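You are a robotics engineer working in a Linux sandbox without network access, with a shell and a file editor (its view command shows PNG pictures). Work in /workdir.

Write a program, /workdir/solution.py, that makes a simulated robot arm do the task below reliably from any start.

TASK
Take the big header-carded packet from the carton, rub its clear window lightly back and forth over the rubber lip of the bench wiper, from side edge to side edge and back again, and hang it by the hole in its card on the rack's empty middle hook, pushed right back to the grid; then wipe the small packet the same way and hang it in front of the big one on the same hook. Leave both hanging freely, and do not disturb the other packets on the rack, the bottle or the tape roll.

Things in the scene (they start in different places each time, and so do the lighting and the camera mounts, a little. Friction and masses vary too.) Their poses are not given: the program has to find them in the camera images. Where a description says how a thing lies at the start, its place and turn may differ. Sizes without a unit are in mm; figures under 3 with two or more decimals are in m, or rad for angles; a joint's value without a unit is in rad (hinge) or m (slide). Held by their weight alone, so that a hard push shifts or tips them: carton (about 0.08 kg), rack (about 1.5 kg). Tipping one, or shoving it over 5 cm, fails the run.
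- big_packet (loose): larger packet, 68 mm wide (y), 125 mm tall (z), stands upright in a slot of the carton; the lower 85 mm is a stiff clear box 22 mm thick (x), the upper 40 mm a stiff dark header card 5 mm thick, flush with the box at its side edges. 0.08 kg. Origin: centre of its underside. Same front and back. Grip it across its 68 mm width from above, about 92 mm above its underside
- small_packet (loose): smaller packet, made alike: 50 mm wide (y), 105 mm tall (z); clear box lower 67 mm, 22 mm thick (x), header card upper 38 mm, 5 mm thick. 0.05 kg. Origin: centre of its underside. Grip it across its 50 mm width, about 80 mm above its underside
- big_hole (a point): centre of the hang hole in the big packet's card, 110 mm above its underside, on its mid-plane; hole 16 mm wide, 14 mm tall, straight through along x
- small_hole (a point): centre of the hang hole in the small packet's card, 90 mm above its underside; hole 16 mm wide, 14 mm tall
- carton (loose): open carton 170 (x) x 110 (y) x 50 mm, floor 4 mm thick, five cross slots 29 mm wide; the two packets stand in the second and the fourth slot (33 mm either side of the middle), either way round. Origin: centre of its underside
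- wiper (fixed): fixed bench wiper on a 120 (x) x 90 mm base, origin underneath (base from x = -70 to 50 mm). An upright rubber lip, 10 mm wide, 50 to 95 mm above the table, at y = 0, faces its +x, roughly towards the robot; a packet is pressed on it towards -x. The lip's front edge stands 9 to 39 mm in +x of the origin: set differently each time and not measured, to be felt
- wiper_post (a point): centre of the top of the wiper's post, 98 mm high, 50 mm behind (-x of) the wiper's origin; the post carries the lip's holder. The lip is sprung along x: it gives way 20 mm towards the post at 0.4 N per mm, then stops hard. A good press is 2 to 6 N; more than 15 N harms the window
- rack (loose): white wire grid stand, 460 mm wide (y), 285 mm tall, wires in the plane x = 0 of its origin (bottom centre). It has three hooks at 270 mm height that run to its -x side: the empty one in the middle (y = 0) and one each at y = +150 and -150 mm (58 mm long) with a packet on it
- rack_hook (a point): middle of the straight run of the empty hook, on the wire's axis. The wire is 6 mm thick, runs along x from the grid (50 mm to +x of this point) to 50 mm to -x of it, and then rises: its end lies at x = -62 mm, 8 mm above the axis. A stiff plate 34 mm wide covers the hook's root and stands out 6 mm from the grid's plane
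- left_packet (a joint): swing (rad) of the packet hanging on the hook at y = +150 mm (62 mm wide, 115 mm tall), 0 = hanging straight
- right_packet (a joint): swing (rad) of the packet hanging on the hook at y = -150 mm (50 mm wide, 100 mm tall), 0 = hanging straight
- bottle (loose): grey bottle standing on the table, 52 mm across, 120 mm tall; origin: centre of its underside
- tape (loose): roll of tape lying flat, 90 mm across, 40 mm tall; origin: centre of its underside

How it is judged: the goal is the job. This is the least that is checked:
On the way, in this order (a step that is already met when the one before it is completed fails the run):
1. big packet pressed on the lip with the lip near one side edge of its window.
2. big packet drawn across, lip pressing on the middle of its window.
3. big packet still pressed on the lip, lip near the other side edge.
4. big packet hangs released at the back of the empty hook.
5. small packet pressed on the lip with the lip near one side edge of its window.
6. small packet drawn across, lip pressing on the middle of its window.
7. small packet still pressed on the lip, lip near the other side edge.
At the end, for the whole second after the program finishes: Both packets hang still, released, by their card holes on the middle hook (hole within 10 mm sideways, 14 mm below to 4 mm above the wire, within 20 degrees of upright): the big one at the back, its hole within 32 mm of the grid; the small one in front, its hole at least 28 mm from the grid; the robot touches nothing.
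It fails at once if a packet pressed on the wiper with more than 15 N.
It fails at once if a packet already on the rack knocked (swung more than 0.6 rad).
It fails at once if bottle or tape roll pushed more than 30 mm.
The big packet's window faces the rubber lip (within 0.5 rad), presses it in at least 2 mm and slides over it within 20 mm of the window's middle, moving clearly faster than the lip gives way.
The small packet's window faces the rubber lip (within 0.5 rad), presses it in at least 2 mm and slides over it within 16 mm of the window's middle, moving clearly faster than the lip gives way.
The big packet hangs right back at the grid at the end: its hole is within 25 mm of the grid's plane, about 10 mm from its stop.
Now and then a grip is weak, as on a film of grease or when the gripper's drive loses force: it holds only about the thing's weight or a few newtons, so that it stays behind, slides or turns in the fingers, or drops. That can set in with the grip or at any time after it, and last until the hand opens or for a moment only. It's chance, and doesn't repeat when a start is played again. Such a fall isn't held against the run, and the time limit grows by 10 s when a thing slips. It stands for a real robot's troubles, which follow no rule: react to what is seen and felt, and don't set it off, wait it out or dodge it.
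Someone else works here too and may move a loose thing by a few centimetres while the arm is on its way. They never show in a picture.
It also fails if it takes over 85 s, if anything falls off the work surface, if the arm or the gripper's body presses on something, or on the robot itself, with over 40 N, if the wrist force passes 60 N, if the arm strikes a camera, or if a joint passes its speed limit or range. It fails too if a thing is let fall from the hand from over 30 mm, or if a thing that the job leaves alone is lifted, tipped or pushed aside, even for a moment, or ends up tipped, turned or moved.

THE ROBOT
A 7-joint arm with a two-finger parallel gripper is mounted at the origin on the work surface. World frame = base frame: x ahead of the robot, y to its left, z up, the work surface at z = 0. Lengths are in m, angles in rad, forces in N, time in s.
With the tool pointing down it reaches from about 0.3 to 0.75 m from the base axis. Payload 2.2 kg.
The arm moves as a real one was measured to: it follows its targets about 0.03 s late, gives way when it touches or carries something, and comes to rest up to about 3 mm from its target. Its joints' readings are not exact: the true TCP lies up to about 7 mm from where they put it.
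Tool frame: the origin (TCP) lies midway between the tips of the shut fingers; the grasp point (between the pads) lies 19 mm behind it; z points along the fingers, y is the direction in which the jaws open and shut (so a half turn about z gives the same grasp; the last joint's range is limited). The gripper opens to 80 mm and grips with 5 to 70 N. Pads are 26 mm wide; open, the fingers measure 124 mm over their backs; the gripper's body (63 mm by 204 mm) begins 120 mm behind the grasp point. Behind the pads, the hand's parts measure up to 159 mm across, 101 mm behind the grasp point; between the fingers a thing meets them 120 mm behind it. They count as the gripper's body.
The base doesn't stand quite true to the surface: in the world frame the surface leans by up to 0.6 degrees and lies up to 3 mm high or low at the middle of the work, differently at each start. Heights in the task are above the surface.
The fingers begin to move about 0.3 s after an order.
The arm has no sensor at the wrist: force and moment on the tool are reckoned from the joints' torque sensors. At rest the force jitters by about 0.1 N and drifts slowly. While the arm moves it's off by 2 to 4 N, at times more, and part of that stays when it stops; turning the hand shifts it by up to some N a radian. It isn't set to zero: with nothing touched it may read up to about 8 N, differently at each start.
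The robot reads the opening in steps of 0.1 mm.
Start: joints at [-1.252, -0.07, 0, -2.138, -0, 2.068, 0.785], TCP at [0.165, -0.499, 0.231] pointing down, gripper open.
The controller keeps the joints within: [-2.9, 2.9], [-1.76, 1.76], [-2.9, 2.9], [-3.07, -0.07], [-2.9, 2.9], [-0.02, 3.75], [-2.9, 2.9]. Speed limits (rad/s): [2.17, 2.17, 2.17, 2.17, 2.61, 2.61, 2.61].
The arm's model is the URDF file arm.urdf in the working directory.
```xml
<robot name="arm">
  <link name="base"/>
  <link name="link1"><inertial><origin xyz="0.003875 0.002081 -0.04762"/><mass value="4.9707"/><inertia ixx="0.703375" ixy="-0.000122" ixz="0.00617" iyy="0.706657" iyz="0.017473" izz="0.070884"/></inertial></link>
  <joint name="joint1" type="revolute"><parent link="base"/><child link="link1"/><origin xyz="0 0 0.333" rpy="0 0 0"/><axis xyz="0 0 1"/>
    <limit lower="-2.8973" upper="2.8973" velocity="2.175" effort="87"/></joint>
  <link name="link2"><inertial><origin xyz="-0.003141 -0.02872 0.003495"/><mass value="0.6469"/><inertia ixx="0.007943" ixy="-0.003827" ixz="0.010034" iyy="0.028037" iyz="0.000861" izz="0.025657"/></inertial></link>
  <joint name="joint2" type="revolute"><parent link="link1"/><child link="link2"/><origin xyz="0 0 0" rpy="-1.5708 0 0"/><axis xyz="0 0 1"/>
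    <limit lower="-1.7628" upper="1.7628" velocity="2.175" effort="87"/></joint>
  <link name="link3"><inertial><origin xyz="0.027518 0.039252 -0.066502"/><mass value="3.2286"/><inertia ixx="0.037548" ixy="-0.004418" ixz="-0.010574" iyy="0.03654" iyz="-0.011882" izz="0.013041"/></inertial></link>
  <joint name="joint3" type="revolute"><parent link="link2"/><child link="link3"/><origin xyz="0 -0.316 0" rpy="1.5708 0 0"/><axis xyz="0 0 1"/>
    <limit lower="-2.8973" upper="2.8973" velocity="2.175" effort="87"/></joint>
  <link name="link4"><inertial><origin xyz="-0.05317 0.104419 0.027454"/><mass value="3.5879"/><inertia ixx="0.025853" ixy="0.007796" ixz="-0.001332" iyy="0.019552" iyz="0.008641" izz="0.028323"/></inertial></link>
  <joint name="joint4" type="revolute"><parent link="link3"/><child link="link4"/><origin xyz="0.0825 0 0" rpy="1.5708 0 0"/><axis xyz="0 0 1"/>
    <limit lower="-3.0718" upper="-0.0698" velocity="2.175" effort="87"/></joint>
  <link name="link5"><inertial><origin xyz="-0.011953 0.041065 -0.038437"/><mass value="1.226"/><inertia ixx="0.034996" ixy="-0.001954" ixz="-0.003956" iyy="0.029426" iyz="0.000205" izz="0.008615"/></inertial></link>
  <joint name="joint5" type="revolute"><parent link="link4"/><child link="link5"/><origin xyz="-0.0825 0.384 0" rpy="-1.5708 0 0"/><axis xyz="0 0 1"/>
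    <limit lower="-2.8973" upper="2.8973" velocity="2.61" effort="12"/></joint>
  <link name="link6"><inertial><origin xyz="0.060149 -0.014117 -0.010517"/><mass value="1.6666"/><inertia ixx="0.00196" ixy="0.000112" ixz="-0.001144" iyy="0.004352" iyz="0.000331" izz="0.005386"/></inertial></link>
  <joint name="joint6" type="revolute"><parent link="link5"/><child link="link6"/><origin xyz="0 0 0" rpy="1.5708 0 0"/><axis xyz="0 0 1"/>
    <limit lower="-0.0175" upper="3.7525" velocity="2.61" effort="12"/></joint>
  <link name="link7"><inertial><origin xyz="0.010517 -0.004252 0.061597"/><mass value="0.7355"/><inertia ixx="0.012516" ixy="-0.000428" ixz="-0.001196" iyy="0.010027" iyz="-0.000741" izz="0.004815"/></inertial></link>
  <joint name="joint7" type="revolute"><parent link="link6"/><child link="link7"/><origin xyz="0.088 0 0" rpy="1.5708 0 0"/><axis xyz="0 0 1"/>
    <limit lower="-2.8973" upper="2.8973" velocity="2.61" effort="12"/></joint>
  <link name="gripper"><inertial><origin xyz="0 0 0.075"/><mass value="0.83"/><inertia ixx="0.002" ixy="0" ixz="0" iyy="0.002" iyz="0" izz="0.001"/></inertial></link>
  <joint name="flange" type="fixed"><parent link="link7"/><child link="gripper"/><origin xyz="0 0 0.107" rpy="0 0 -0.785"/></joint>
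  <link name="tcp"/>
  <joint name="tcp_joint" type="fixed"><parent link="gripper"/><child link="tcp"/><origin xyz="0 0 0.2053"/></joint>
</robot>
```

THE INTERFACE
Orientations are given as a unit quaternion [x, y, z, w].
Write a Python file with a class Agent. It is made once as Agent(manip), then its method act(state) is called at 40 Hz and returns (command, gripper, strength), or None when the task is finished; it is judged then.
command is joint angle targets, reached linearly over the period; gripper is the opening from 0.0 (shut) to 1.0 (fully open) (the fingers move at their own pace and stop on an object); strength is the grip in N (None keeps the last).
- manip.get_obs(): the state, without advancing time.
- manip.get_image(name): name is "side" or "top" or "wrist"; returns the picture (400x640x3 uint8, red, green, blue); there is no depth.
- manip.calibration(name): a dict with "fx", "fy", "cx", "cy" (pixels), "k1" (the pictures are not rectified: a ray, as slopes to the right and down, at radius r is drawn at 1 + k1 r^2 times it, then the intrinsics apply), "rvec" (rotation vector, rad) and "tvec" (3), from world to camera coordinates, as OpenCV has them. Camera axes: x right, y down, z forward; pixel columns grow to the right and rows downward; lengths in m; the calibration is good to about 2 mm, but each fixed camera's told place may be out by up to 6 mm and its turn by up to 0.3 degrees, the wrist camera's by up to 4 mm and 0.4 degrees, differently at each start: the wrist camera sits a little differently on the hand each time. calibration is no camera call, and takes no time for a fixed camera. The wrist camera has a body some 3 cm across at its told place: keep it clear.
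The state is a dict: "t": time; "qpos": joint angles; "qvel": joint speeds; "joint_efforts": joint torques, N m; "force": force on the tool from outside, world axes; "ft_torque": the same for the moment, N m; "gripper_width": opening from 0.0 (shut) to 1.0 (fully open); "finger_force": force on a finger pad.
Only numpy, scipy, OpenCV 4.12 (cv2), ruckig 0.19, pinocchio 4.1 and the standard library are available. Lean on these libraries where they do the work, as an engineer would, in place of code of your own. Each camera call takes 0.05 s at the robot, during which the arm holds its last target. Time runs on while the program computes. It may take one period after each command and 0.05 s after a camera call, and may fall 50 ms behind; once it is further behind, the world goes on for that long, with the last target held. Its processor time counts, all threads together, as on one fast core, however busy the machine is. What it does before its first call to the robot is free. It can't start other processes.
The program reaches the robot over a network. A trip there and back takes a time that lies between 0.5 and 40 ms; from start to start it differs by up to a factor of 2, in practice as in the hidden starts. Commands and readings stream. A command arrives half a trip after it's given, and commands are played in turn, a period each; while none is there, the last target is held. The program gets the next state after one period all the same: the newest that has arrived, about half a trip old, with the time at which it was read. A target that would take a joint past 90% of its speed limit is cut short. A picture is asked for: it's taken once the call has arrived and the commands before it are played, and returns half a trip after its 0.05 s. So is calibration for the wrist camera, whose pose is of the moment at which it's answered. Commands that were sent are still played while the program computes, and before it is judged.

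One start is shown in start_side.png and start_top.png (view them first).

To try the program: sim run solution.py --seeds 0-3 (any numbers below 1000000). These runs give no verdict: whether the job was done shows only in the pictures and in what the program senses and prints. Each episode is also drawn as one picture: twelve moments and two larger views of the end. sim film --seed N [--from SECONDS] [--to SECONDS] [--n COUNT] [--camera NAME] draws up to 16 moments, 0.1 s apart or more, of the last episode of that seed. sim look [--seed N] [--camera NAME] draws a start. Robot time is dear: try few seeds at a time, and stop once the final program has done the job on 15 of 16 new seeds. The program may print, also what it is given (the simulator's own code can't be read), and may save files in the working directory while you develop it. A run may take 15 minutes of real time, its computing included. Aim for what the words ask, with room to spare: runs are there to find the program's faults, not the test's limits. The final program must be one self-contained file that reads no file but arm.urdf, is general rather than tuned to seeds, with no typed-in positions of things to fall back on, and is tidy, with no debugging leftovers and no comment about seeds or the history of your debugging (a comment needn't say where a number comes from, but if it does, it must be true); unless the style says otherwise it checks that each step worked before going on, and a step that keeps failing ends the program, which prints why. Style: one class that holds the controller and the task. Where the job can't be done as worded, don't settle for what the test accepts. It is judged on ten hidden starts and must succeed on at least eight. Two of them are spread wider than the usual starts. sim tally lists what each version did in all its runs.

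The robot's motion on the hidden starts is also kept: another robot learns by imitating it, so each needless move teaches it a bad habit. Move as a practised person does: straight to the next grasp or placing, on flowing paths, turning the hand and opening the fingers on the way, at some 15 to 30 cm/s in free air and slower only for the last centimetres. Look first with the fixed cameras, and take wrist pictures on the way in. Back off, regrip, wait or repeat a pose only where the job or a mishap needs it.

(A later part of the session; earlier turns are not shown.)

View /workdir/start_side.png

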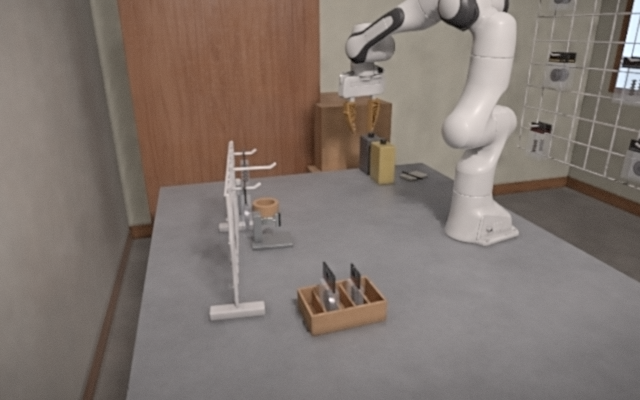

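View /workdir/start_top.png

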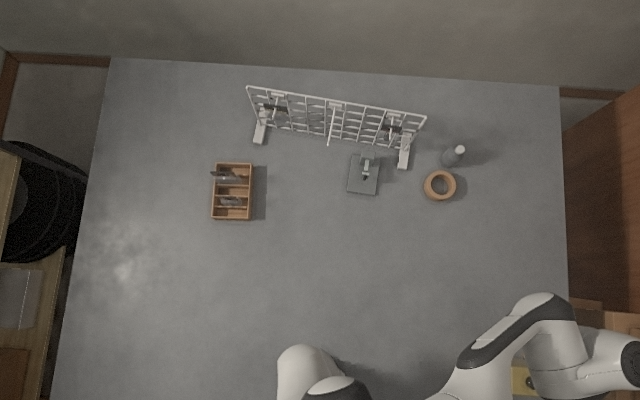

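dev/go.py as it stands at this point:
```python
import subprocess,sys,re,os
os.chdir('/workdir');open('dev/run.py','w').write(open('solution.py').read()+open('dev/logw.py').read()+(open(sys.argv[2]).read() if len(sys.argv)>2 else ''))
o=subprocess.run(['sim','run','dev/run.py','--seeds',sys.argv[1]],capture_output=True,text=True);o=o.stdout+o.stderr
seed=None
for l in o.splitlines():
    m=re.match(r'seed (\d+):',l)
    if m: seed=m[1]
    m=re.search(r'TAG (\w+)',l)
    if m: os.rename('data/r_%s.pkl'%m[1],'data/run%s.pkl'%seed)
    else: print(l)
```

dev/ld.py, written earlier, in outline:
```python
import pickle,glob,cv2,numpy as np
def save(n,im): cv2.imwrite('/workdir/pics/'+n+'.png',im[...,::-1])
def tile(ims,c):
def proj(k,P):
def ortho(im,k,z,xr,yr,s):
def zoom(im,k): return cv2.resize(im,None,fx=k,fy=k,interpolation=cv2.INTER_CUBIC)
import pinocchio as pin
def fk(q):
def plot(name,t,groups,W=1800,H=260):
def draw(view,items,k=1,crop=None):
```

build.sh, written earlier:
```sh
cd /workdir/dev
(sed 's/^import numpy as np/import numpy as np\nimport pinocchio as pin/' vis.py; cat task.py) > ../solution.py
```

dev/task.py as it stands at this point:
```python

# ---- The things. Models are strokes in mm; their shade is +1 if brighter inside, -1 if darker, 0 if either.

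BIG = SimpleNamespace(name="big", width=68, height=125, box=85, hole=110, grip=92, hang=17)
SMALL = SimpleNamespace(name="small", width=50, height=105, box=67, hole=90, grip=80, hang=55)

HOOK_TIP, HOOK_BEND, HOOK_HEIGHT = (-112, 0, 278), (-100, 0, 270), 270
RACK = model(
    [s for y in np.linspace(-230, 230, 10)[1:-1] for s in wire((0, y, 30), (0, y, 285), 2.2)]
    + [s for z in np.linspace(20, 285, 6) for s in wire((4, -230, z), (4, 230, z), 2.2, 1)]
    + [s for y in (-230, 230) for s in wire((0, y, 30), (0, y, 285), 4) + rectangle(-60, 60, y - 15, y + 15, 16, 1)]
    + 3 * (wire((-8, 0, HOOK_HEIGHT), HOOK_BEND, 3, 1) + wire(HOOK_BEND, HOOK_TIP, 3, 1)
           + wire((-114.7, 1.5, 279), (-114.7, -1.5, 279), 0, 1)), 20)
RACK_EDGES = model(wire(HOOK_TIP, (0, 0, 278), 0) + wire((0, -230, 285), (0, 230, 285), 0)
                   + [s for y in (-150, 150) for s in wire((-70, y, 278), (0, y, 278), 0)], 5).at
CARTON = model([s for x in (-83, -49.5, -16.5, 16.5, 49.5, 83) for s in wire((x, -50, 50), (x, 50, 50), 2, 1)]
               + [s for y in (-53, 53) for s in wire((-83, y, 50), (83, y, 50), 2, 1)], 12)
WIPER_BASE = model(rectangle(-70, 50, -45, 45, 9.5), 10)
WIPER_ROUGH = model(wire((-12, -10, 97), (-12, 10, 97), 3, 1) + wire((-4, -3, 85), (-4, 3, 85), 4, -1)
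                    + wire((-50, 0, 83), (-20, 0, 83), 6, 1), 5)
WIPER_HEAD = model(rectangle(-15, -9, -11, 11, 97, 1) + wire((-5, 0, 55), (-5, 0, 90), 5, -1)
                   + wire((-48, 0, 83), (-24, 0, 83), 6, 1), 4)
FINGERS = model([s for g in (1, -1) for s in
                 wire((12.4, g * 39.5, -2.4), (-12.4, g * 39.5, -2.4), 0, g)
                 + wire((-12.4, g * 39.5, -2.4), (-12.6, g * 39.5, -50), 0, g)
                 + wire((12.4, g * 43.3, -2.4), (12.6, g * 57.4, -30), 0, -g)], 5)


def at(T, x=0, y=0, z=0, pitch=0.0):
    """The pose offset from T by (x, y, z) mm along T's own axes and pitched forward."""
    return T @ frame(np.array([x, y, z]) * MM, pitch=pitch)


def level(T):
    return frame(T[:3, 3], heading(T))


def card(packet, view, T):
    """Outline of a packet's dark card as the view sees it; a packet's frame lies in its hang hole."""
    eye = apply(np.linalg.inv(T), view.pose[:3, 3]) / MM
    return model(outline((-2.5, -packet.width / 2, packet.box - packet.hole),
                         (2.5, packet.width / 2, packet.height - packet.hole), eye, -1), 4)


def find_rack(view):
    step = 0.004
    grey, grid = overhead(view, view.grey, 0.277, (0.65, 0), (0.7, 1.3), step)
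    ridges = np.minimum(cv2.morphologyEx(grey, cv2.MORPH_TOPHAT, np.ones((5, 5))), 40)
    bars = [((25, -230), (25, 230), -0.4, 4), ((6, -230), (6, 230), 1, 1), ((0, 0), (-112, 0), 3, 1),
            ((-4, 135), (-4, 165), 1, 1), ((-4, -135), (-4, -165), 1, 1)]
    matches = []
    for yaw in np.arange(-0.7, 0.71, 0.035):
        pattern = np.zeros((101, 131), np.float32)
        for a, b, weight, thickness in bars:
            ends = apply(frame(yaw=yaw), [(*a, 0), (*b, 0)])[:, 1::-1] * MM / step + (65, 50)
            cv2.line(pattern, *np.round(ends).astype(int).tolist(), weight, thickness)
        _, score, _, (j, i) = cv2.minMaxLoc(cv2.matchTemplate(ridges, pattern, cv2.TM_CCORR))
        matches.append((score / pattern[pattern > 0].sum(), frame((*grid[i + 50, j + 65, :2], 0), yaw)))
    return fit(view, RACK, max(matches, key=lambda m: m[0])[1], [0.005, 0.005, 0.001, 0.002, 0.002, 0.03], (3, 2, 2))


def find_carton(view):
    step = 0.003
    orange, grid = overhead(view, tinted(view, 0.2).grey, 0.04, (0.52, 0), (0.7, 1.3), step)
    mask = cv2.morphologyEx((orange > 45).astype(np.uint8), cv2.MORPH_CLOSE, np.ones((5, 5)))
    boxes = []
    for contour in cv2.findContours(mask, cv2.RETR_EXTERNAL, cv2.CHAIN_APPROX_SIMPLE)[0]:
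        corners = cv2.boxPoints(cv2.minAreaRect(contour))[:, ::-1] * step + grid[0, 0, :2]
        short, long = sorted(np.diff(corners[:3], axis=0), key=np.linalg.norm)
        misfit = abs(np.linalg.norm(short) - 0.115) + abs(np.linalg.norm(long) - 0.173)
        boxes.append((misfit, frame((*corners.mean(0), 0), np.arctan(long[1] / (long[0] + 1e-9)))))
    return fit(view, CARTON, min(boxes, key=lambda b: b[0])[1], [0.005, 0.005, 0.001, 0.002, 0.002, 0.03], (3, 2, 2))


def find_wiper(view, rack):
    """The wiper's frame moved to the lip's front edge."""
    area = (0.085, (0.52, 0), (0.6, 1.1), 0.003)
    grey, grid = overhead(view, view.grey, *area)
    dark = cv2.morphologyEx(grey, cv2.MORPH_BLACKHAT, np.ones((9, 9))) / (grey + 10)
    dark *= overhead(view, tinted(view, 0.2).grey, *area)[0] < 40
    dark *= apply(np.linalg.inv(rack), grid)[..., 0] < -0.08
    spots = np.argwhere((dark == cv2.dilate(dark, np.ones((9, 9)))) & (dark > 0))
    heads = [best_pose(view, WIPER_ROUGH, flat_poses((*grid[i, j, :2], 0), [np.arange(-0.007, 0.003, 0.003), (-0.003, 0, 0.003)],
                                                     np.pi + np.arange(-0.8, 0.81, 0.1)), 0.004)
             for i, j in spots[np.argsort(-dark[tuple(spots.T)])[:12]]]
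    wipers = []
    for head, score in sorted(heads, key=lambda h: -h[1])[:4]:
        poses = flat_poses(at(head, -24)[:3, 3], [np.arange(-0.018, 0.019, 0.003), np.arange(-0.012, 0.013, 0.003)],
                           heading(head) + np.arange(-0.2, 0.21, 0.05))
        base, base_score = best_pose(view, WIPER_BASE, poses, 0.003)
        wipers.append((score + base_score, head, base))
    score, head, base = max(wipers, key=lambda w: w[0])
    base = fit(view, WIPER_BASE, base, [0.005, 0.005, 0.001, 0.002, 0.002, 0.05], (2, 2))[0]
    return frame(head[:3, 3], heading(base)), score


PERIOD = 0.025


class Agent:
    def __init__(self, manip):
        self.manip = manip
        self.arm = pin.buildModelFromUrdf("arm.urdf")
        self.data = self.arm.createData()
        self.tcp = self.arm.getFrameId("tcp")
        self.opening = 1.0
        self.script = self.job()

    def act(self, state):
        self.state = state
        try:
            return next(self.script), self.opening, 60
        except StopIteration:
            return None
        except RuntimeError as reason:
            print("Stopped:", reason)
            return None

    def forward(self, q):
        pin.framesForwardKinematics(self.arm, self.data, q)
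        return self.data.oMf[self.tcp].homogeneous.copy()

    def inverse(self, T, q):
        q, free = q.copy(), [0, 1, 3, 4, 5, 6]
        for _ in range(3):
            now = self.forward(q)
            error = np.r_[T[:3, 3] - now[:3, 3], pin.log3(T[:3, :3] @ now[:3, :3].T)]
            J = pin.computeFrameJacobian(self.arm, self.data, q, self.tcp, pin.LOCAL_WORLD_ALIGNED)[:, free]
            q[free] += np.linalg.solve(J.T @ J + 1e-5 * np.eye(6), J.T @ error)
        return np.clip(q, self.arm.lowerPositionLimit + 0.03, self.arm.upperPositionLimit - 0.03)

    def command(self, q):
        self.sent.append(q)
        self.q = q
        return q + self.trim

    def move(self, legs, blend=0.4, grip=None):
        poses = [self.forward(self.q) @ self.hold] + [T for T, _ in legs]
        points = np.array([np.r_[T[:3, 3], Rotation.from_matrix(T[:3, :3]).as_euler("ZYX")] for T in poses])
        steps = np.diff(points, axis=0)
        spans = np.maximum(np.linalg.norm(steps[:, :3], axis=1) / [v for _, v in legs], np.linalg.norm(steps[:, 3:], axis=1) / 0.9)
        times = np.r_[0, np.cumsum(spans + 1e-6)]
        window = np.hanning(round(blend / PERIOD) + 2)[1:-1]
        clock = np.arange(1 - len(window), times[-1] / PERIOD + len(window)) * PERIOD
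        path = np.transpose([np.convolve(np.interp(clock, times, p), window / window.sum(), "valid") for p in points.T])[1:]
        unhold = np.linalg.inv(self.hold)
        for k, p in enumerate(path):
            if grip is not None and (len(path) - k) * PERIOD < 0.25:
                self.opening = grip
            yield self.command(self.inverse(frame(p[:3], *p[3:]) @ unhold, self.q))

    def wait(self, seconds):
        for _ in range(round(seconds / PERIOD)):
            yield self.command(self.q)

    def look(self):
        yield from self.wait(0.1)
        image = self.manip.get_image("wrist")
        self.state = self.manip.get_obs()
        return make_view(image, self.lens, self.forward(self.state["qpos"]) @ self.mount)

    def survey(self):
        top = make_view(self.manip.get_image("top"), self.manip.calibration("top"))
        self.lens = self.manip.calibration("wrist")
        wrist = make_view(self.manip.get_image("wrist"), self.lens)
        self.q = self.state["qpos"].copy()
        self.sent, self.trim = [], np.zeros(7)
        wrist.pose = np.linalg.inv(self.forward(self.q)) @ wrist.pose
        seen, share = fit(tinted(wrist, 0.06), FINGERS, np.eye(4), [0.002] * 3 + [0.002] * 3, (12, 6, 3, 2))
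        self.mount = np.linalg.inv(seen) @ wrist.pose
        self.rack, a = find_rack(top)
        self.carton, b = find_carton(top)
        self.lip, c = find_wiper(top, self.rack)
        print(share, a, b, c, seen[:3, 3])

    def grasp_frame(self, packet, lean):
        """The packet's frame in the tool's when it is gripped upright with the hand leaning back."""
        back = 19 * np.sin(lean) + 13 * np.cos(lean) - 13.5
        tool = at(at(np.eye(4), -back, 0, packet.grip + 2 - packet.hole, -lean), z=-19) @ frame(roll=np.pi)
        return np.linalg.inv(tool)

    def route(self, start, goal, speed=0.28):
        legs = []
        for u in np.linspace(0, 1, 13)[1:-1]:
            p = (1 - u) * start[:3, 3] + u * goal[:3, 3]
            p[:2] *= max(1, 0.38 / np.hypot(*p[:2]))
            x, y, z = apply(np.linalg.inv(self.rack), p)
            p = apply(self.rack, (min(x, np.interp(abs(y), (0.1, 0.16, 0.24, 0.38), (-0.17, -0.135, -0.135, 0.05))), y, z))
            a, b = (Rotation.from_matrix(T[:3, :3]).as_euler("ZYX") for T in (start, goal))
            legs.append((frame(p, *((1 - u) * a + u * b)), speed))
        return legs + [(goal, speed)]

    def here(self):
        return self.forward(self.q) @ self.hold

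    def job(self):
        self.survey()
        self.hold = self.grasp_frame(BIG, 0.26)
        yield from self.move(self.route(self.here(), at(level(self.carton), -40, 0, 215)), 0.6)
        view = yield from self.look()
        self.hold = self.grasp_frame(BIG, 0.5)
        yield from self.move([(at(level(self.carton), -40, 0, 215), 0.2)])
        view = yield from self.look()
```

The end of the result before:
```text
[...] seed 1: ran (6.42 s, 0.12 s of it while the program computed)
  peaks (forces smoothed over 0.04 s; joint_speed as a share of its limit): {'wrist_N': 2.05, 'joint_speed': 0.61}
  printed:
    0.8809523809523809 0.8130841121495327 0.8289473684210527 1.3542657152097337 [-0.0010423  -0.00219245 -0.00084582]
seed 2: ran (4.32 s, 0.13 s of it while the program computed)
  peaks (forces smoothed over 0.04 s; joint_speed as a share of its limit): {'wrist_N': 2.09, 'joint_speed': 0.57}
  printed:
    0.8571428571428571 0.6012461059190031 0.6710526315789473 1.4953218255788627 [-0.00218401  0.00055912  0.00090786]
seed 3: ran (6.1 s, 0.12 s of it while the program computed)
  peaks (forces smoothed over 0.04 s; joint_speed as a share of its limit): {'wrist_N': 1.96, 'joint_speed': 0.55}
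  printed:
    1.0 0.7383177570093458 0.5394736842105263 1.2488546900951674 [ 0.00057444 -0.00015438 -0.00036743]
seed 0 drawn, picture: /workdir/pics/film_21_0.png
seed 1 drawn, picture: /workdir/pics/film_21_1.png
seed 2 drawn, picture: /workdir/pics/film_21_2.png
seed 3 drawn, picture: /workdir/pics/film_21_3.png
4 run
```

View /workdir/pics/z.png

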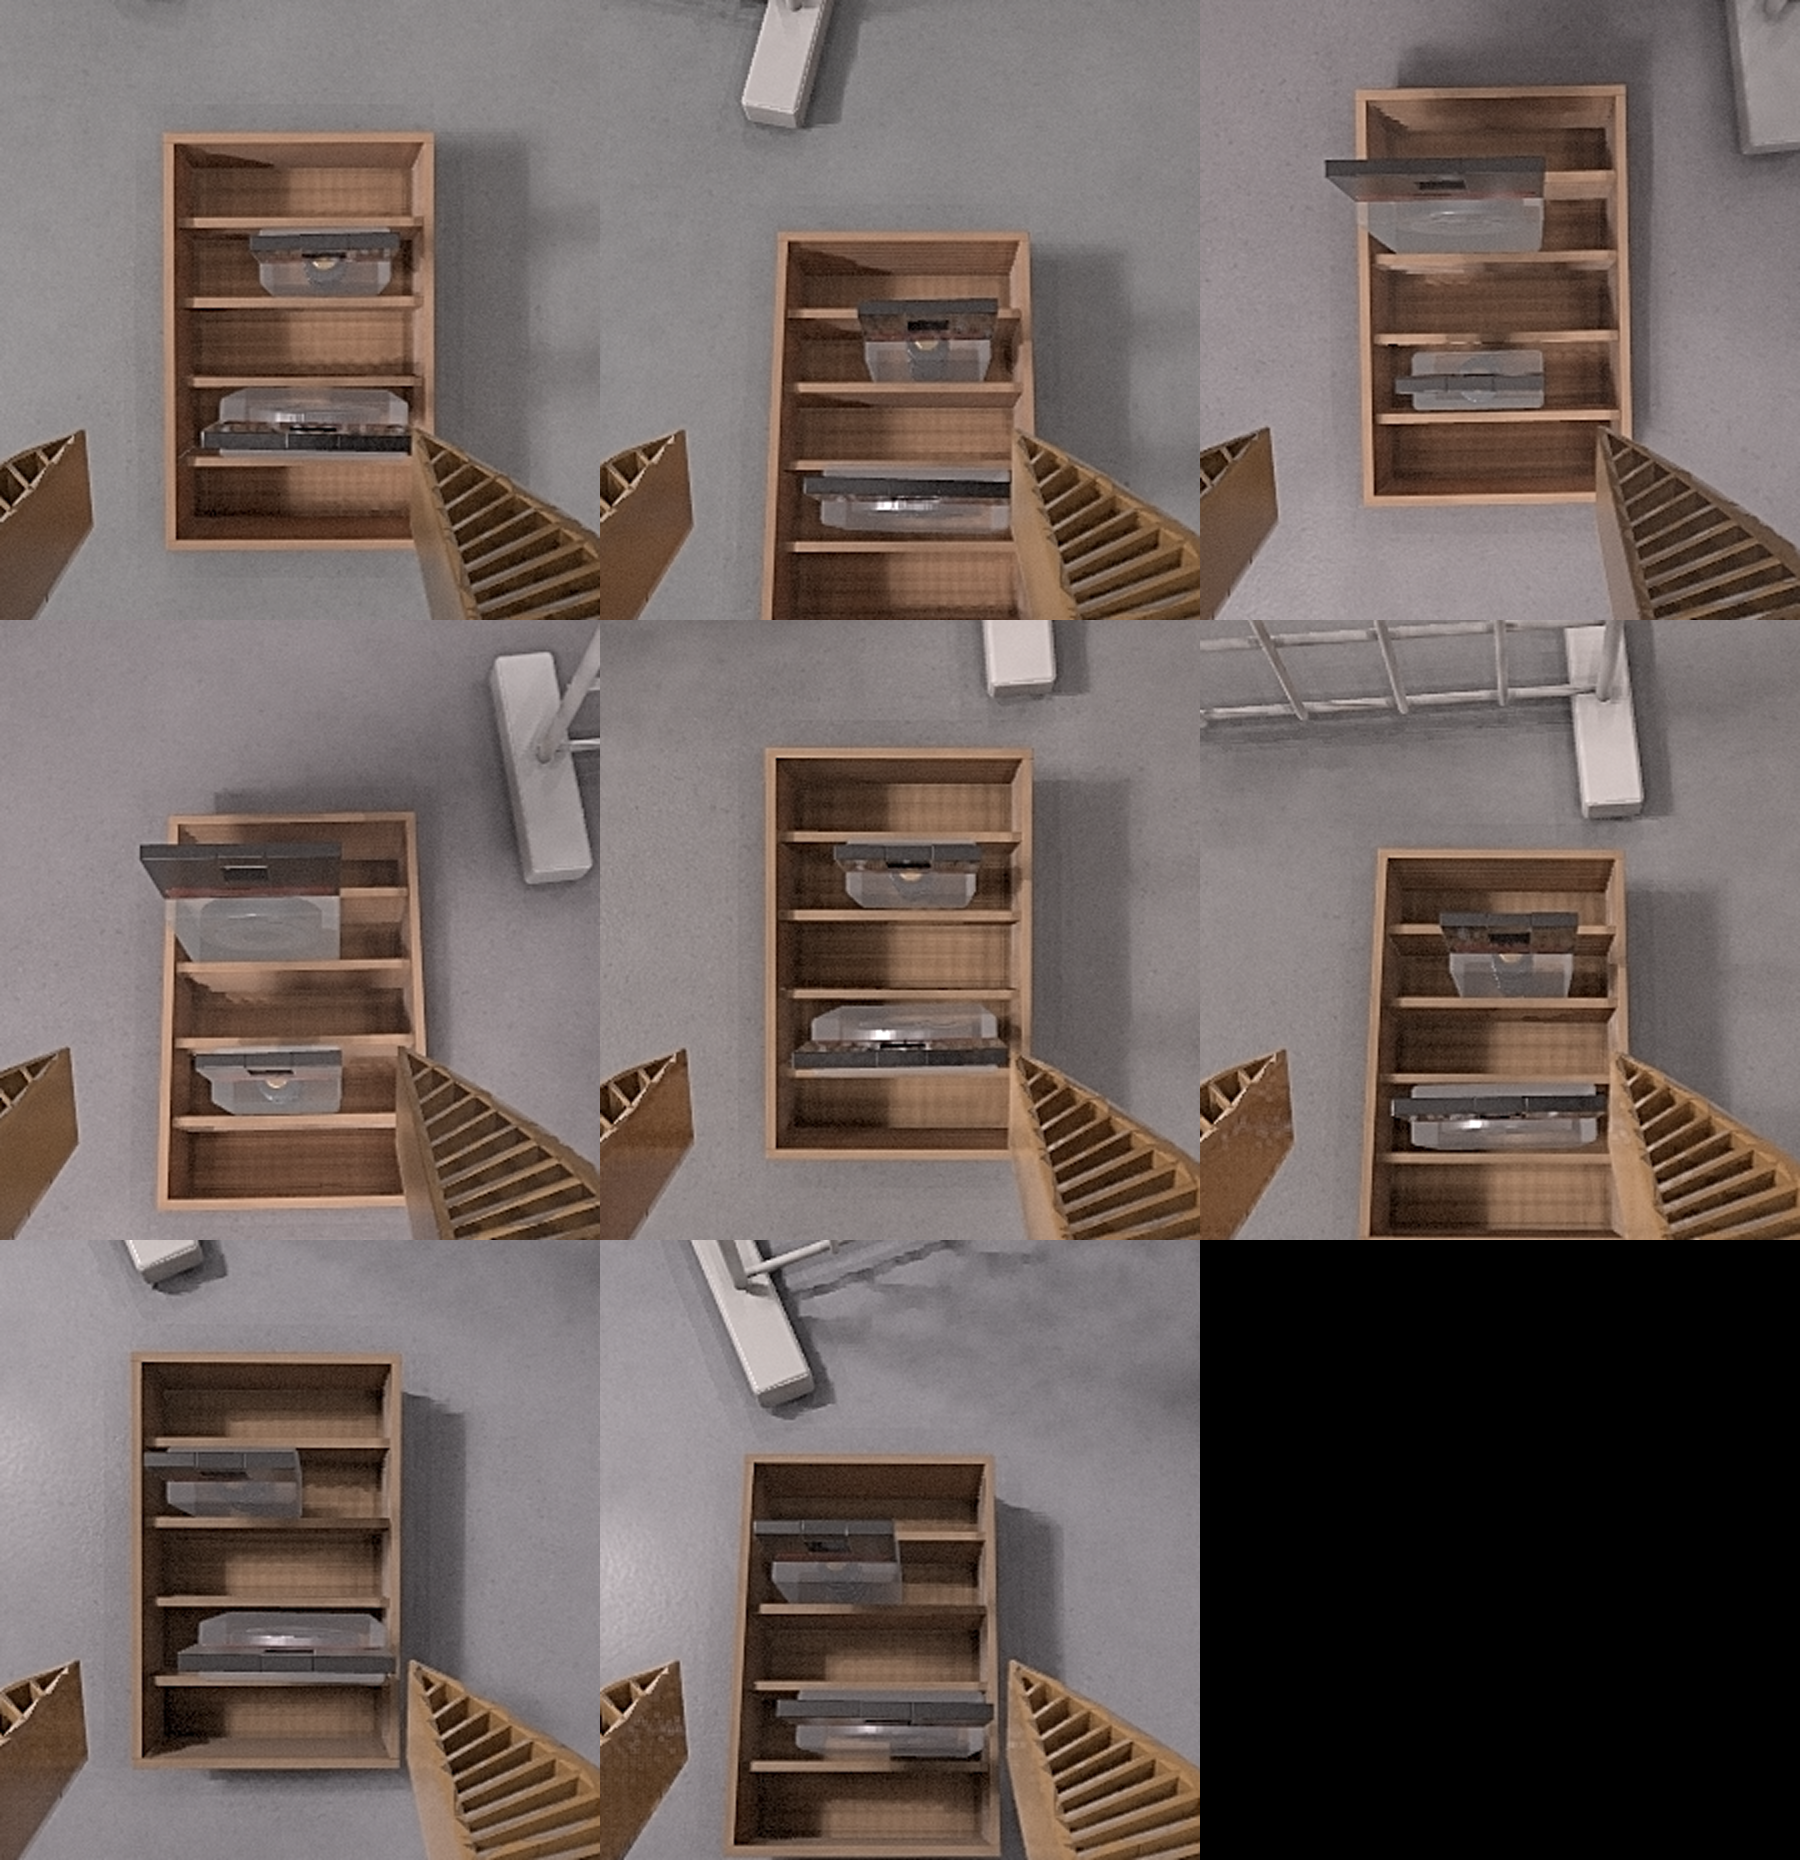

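```bash
cd /workdir/dev; cat >> vis.py <<'E'


def inked(view):
    """The same view with only dark, colourless things (the header cards, the rubber lip) left dark."""
    red, blue = view.rgb[..., 0], view.rgb[..., 2]
    cast = np.median(red[::8, ::8] / (blue[::8, ::8] + 1))
    ink = np.minimum(red + 2.5 * np.maximum(red - cast * blue, 0), 1.1 * np.median(red[::8, ::8]))
    return SimpleNamespace(**{**vars(view), "grey": ink, "rgb": cv2.merge([ink] * 3)})
E
python3 - <<'E'
s=open('task.py').read()
a=s.index('def card(');b=s.index('def find_rack')
s=s[:a]+'''def card_top(packet):
    """The top face of a packet's card, its ends counted as much as its sides; a packet's frame lies in its hang hole."""
    sides = rectangle(-2.5, 2.5, -packet.width / 2, packet.width / 2, packet.height - packet.hole, -1)
    return model(sides[1::2] + 6 * sides[0::2], 5)


def find_in_slot(view, packet, carton, slot):
    room = (53 - packet.width / 2) * MM
    poses = flat_poses((slot * MM, 0, (4 + packet.hole) * MM), [np.arange(-0.008, 0.0081, 0.001), np.arange(-room, room, 0.0012)], [0.0])
    poses = np.c_[apply(carton, poses[:, :3]), poses[:, 3] + heading(carton)]
    return best_pose(view, card_top(packet), poses, 0.0015)


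'''+s[b:]
s=s[:s.index('    def job(self)')]+'''    def clearance(self, hand):
        p = apply(np.linalg.inv(hand) @ self.rack, RACK_EDGES)
        body = np.linalg.norm(np.maximum(np.abs(p - (0, 0, -0.19)) - (0.032, 0.102, 0.07), 0), axis=1)
        return min(body.min(), np.linalg.norm(p - self.mount[:3, 3], axis=1).min() - 0.01)

    def wipe_pose(self, packet, side, gap, lift=0):
        return at(self.lip, 11 + gap, side * (packet.width / 2 - 5), 76.5 + packet.hole - packet.box / 2 + lift) @ frame(yaw=-np.pi)

    def choose_lean(self, packet):
        poses = [self.wipe_pose(packet, side, -12) for side in (-1, 0, 1)] + [at(self.carton, x, 0, 4 + packet.hole) for x in (-33, 33)]
        for lean in np.arange(0.26, 0.62, 0.05):
            unhold = np.linalg.inv(self.grasp_frame(packet, lean))
            if min(self.clearance(T @ unhold) for T in poses) > 0.02:
                break
        print('lean', lean, min(self.clearance(T @ unhold) for T in poses))
        return lean

    def pick(self, packet):
        now = self.forward(self.q)
        self.hold = self.grasp_frame(packet, self.choose_lean(packet))
        x = -55 if packet is BIG else self.small_slot - 35
        legs = self.route(self.here(), at(level(self.carton), x, -8, 215))
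        yield from self.move(legs, 0.6)
        view = yield from self.look()
        old = self.carton
        self.carton, share = fit(view, CARTON, self.carton, [0.005, 0.005, 0.003, 0.005, 0.005, 0.03], (12, 6, 3, 2))
        ink = inked(view)
        if packet is BIG:
            scores = {s: find_in_slot(ink, BIG, self.carton, -s)[1] + find_in_slot(ink, SMALL, self.carton, s)[1] for s in (-33, 33)}
            self.small_slot = max(scores, key=scores.get)
            print(scores)
        T, score = find_in_slot(ink, packet, self.carton, self.small_slot * (-1 if packet is BIG else 1))
        T, share2 = fit(ink, card_top(packet), T, [0.003, 0.003, 0.001, 0.002, 0.002, 0.03], (3, 2))
        print('carton', share, (self.carton - old)[:3, 3].round(4), score, share2)
        yield from self.move([(at(T, -10, 0, 55), 0.22), (at(T, 0, 0, 15), 0.15), (T, 0.08)], 0.3, grip=0.0)
        yield from self.wait(0.5)
        print('width', self.state['gripper_width'] * 80, self.state['finger_force'])

    def held(self, view, packet):
        hand = view.pose @ np.linalg.inv(self.mount)
        T, share = fit(inked(view), card_top(packet), hand @ self.hold, [0.003, 0.002, 0.003, 0.005, 0.005, 0.02], (8, 4, 2, 2))
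        hold = np.linalg.inv(hand) @ T
        print('held', share, (np.linalg.inv(self.hold) @ hold)[:3, 3].round(4))
        self.hold = hold

    def wipe(self, packet):
        side = np.sign(apply(np.linalg.inv(self.lip), self.carton[:3, 3])[1])
        lifted = at(self.here(), 0, 0, 125)
        over = self.wipe_pose(packet, side, 55, 90)
        yield from self.move([(lifted, 0.22)] + self.route(lifted, over) + [(self.wipe_pose(packet, side, 45, 30), 0.22)], 0.45)
        view = yield from self.look()
        self.held(view, packet)
        view.rows = (0, 230)
        old = self.lip
        offsets = np.arange(-0.012, 0.0121, 0.0015)
        T, score = best_pose(view, WIPER_ROUGH, flat_poses((*self.lip[:2, 3], self.carton[2, 3]), [offsets] * 2, heading(self.lip) + np.array([-0.05, 0, 0.05])), 0.003)
        self.lip, share = fit(view, WIPER_HEAD, T, [0.003, 0.003, 0.002, 0.005, 0.005, 0.03], (4, 3, 2))
        print('lip', score, share, (np.linalg.inv(old) @ self.lip)[:3, 3].round(4), heading(np.linalg.inv(old) @ self.lip))
        yield from self.move([(self.wipe_pose(packet, side, 8), 0.15), (self.wipe_pose(packet, side, -10), 0.04)], 0.3)
        yield from self.move([(self.wipe_pose(packet, -side, -10), 0.08)], 0.25)
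        yield from self.move([(self.wipe_pose(packet, side, -10), 0.08)], 0.25)
        self.clear = self.wipe_pose(packet, side, 25)

    def hang(self, packet):
        front = at(level(self.rack), -155, 0, 288)
        x, y, z = apply(np.linalg.inv(self.rack), self.clear[:3, 3]) / MM
        low = frame(apply(self.rack, np.array([min(x, -160), y, z + 25]) * MM), heading(self.clear))
        yield from self.move([(self.clear, 0.12), (low, 0.2), (front, 0.25)], 0.4)
        view = yield from self.look()
        self.held(view, packet)
        view.rows = (0, 230)
        old = self.rack
        self.rack, share = fit(view, RACK, self.rack, [0.006, 0.006, 0.004, 0.01, 0.01, 0.02], (14, 8, 4, 2, 2))
        print('rack', share, (np.linalg.inv(old) @ self.rack)[:3, 3].round(4))
        R = self.rack
        yield from self.move([(at(R, -126, 0, 282, 0.24), 0.1)], 0.25)
        yield from self.wait(0.2)
        view = yield from self.look()
        yield from self.move([(at(R, -112, 0, 277.5, 0.24), 0.04), (at(R, -100, 0, 270.5, 0.24), 0.04),
                              (at(R, -90, 0, 270, 0.2), 0.05), (at(R, min(-62, -packet.hang - 8), 0, 269.5), 0.08), (at(R, -packet.hang - 6, 0, 269), 0.08), (at(R, -packet.hang, 0, 267.5), 0.03)], 0.2)
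        view = yield from self.look()
        self.opening = 1.0
        yield from self.wait(0.6)
        yield from self.move([(at(R, -packet.hang - 30, 0, 320), 0.15), (at(R, -130, 0, 340), 0.2)], 0.3)
        view = yield from self.look()

    def job(self):
        self.survey()
        for packet in (BIG, SMALL):
            yield from self.pick(packet)
            yield from self.wipe(packet)
            yield from self.hang(packet)
'''
s=s.replace('''        self.sent.append(q)
        self.q = q
''','''        speed = self.state["qvel"]
        behind = self.q - self.state["qpos"]
        self.lag += 0.03 * (behind - self.lag * speed) @ speed / (speed @ speed + 0.3)
        gain = 0.12 / (1 + speed @ speed / 0.4 ** 2)
        self.trim = np.clip(self.trim + gain * (behind - self.lag * speed), -0.012, 0.012)
        self.q = q
''').replace("self.sent, self.trim = [], np.zeros(7)","self.lag, self.trim = 0.06, np.zeros(7)")
s=s.replace("np.r_[T[:3, 3], Rotation.from_matrix(T[:3, :3]).as_euler(\"ZYX\")] for T in poses])","np.r_[T[:3, 3], Rotation.from_matrix(T[:3, :3]).as_euler(\"ZYX\")] for T in poses])")
open('task.py','w').write(s)
E
sh build.sh; python3 go.py 0-1
cat > pl.py <<'E'
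from ld import *
import sys
r=run(int(sys.argv[1]));L=r['log']
if len(sys.argv)>2: L=[l for l in L if float(sys.argv[2])<=l[0]['t']<=float(sys.argv[3])]
t=np.array([l[0]['t'] for l in L]);X=np.array([fk(l[0]['qpos'])@l[4] for l in L])[:,:3,3];C=np.array([fk(l[2])@l[4] for l in L])[:,:3,3]
v=np.array([np.linalg.norm(pin.computeFrameJacobian(MD,DD,l[0]['qpos'],MD.getFrameId('tcp'),pin.LOCAL_WORLD_ALIGNED)[:3]@l[0]['qvel']) for l in L])
plot('z',t,[('x',X),('err mm',np.clip(1e3*(X-np.r_[C[:3],C[:-3]]),-5,5)),('trim',[1e3*(l[1]-l[2]) for l in L]),('F',[l[0]['force'] for l in L]),('v',v),('w, ff',[[l[0]['gripper_width']*80,l[0]['finger_force']] for l in L])],H=230)
E
python3 pl.py 0;  python3 -c "
from ld import *
save('z2',tile([p['im'] for p in run(0)['pics'][2:]],3))"
```

View /workdir/pics/z.png

View /workdir/pics/z2.png

```text
seed 0: ran (33.42 s, 0.17 s of it while the program computed)
  peaks (forces smoothed over 0.04 s; joint_speed as a share of its limit): {'wrist_N': 9.66, 'joint_speed': 0.73}
  printed:
    0.7857142857142857 0.7663551401869159 0.9078947368421053 1.319681470869723 [-1.82019781e-03  1.02798126e-03  5.60774661e-05]
    lean 0.26 0.06799979734180536
    {-33: np.float64(1.4502240210024142), 33: np.float64(1.9417391666430106)}
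    carton 0.8552631578947368 [-0.0035 -0.0083  0.0021] 0.9594266496207753 0.725
    width 65.02956521739131 60.000067064815994
    held 0.8 [-0.0007  0.001  -0.0067]
    lip 0.8847314111663248 0.7096774193548387 [0.0035 0.0038 0.0018] 0.03858919879111874
    held 0.825 [-0.      0.     -0.0001]
    rack 0.6784140969162996 [-0.0011 -0.0021  0.0075]
    lean 0.26 0.06578387912561894
    carton 0.8157894736842105 [ 0.0008 -0.0003 -0.0015] 0.9783658612507946 0.75
    width 46.93863354037268 60.00002047410817
    held 0.78125 [0.0005 0.0018 0.0006]
    lip 0.8290447665507451 0.7741935483870968 [-0.0002 -0.0004 -0.0016] -0.010538551535259328
    held 1.0 [0.0004 0.0001 0.0021]
    rack 0.6607929515418502 [ 0.     -0.0004  0.0011]
seed 1: ran (35.69 s, 0.17 s of it while the program computed)
  peaks (forces smoothed over 0.04 s; joint_speed as a share of its limit): {'wrist_N': 5.75, 'joint_speed': 0.67}
  printed:
    0.8809523809523809 0.8130841121495327 0.8289473684210527 1.3542657152097337 [-0.0010423  -0.00219245 -0.00084582]
    lean 0.26 0.028331564797982475
    {-33: np.float64(1.689584826614364), 33: np.float64(1.2224523348716931)}
    carton 0.5 [ 0.0061 -0.0071  0.0014] 0.7381124904066166 0.875
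    width 65.02956521739131 60.00002592627425
    held 0.825 [-0.0007 -0.0015  0.0003]
    lip 0.7762264127535303 0.6451612903225806 [-0.0092  0.0102  0.0013] -0.008309551949088742
    held 0.8 [ 0.0001 -0.0002  0.0005]
    rack 0.7135135135135136 [ 0.0093 -0.0113  0.0032]
    lean 0.26 0.029782299684095147
    carton 0.7236842105263158 [0.0072 0.0007 0.0003] 0.9555432942398419 0.75
    width 46.81639751552795 59.999979123385856
    held 0.625 [-0.0004 -0.      0.0005]
    lip 0.817277117463216 0.5483870967741935 [ 0.0008 -0.0002  0.0003] -0.034737766597613226
    held 0.75 [-0.     -0.0012 -0.0005]
    rack 0.6563876651982379 [-0.0001 -0.0006 -0.0001]
seed 0 drawn, picture: /workdir/pics/film_23_0.png
seed 1 drawn, picture: /workdir/pics/film_23_1.png
2 run
```

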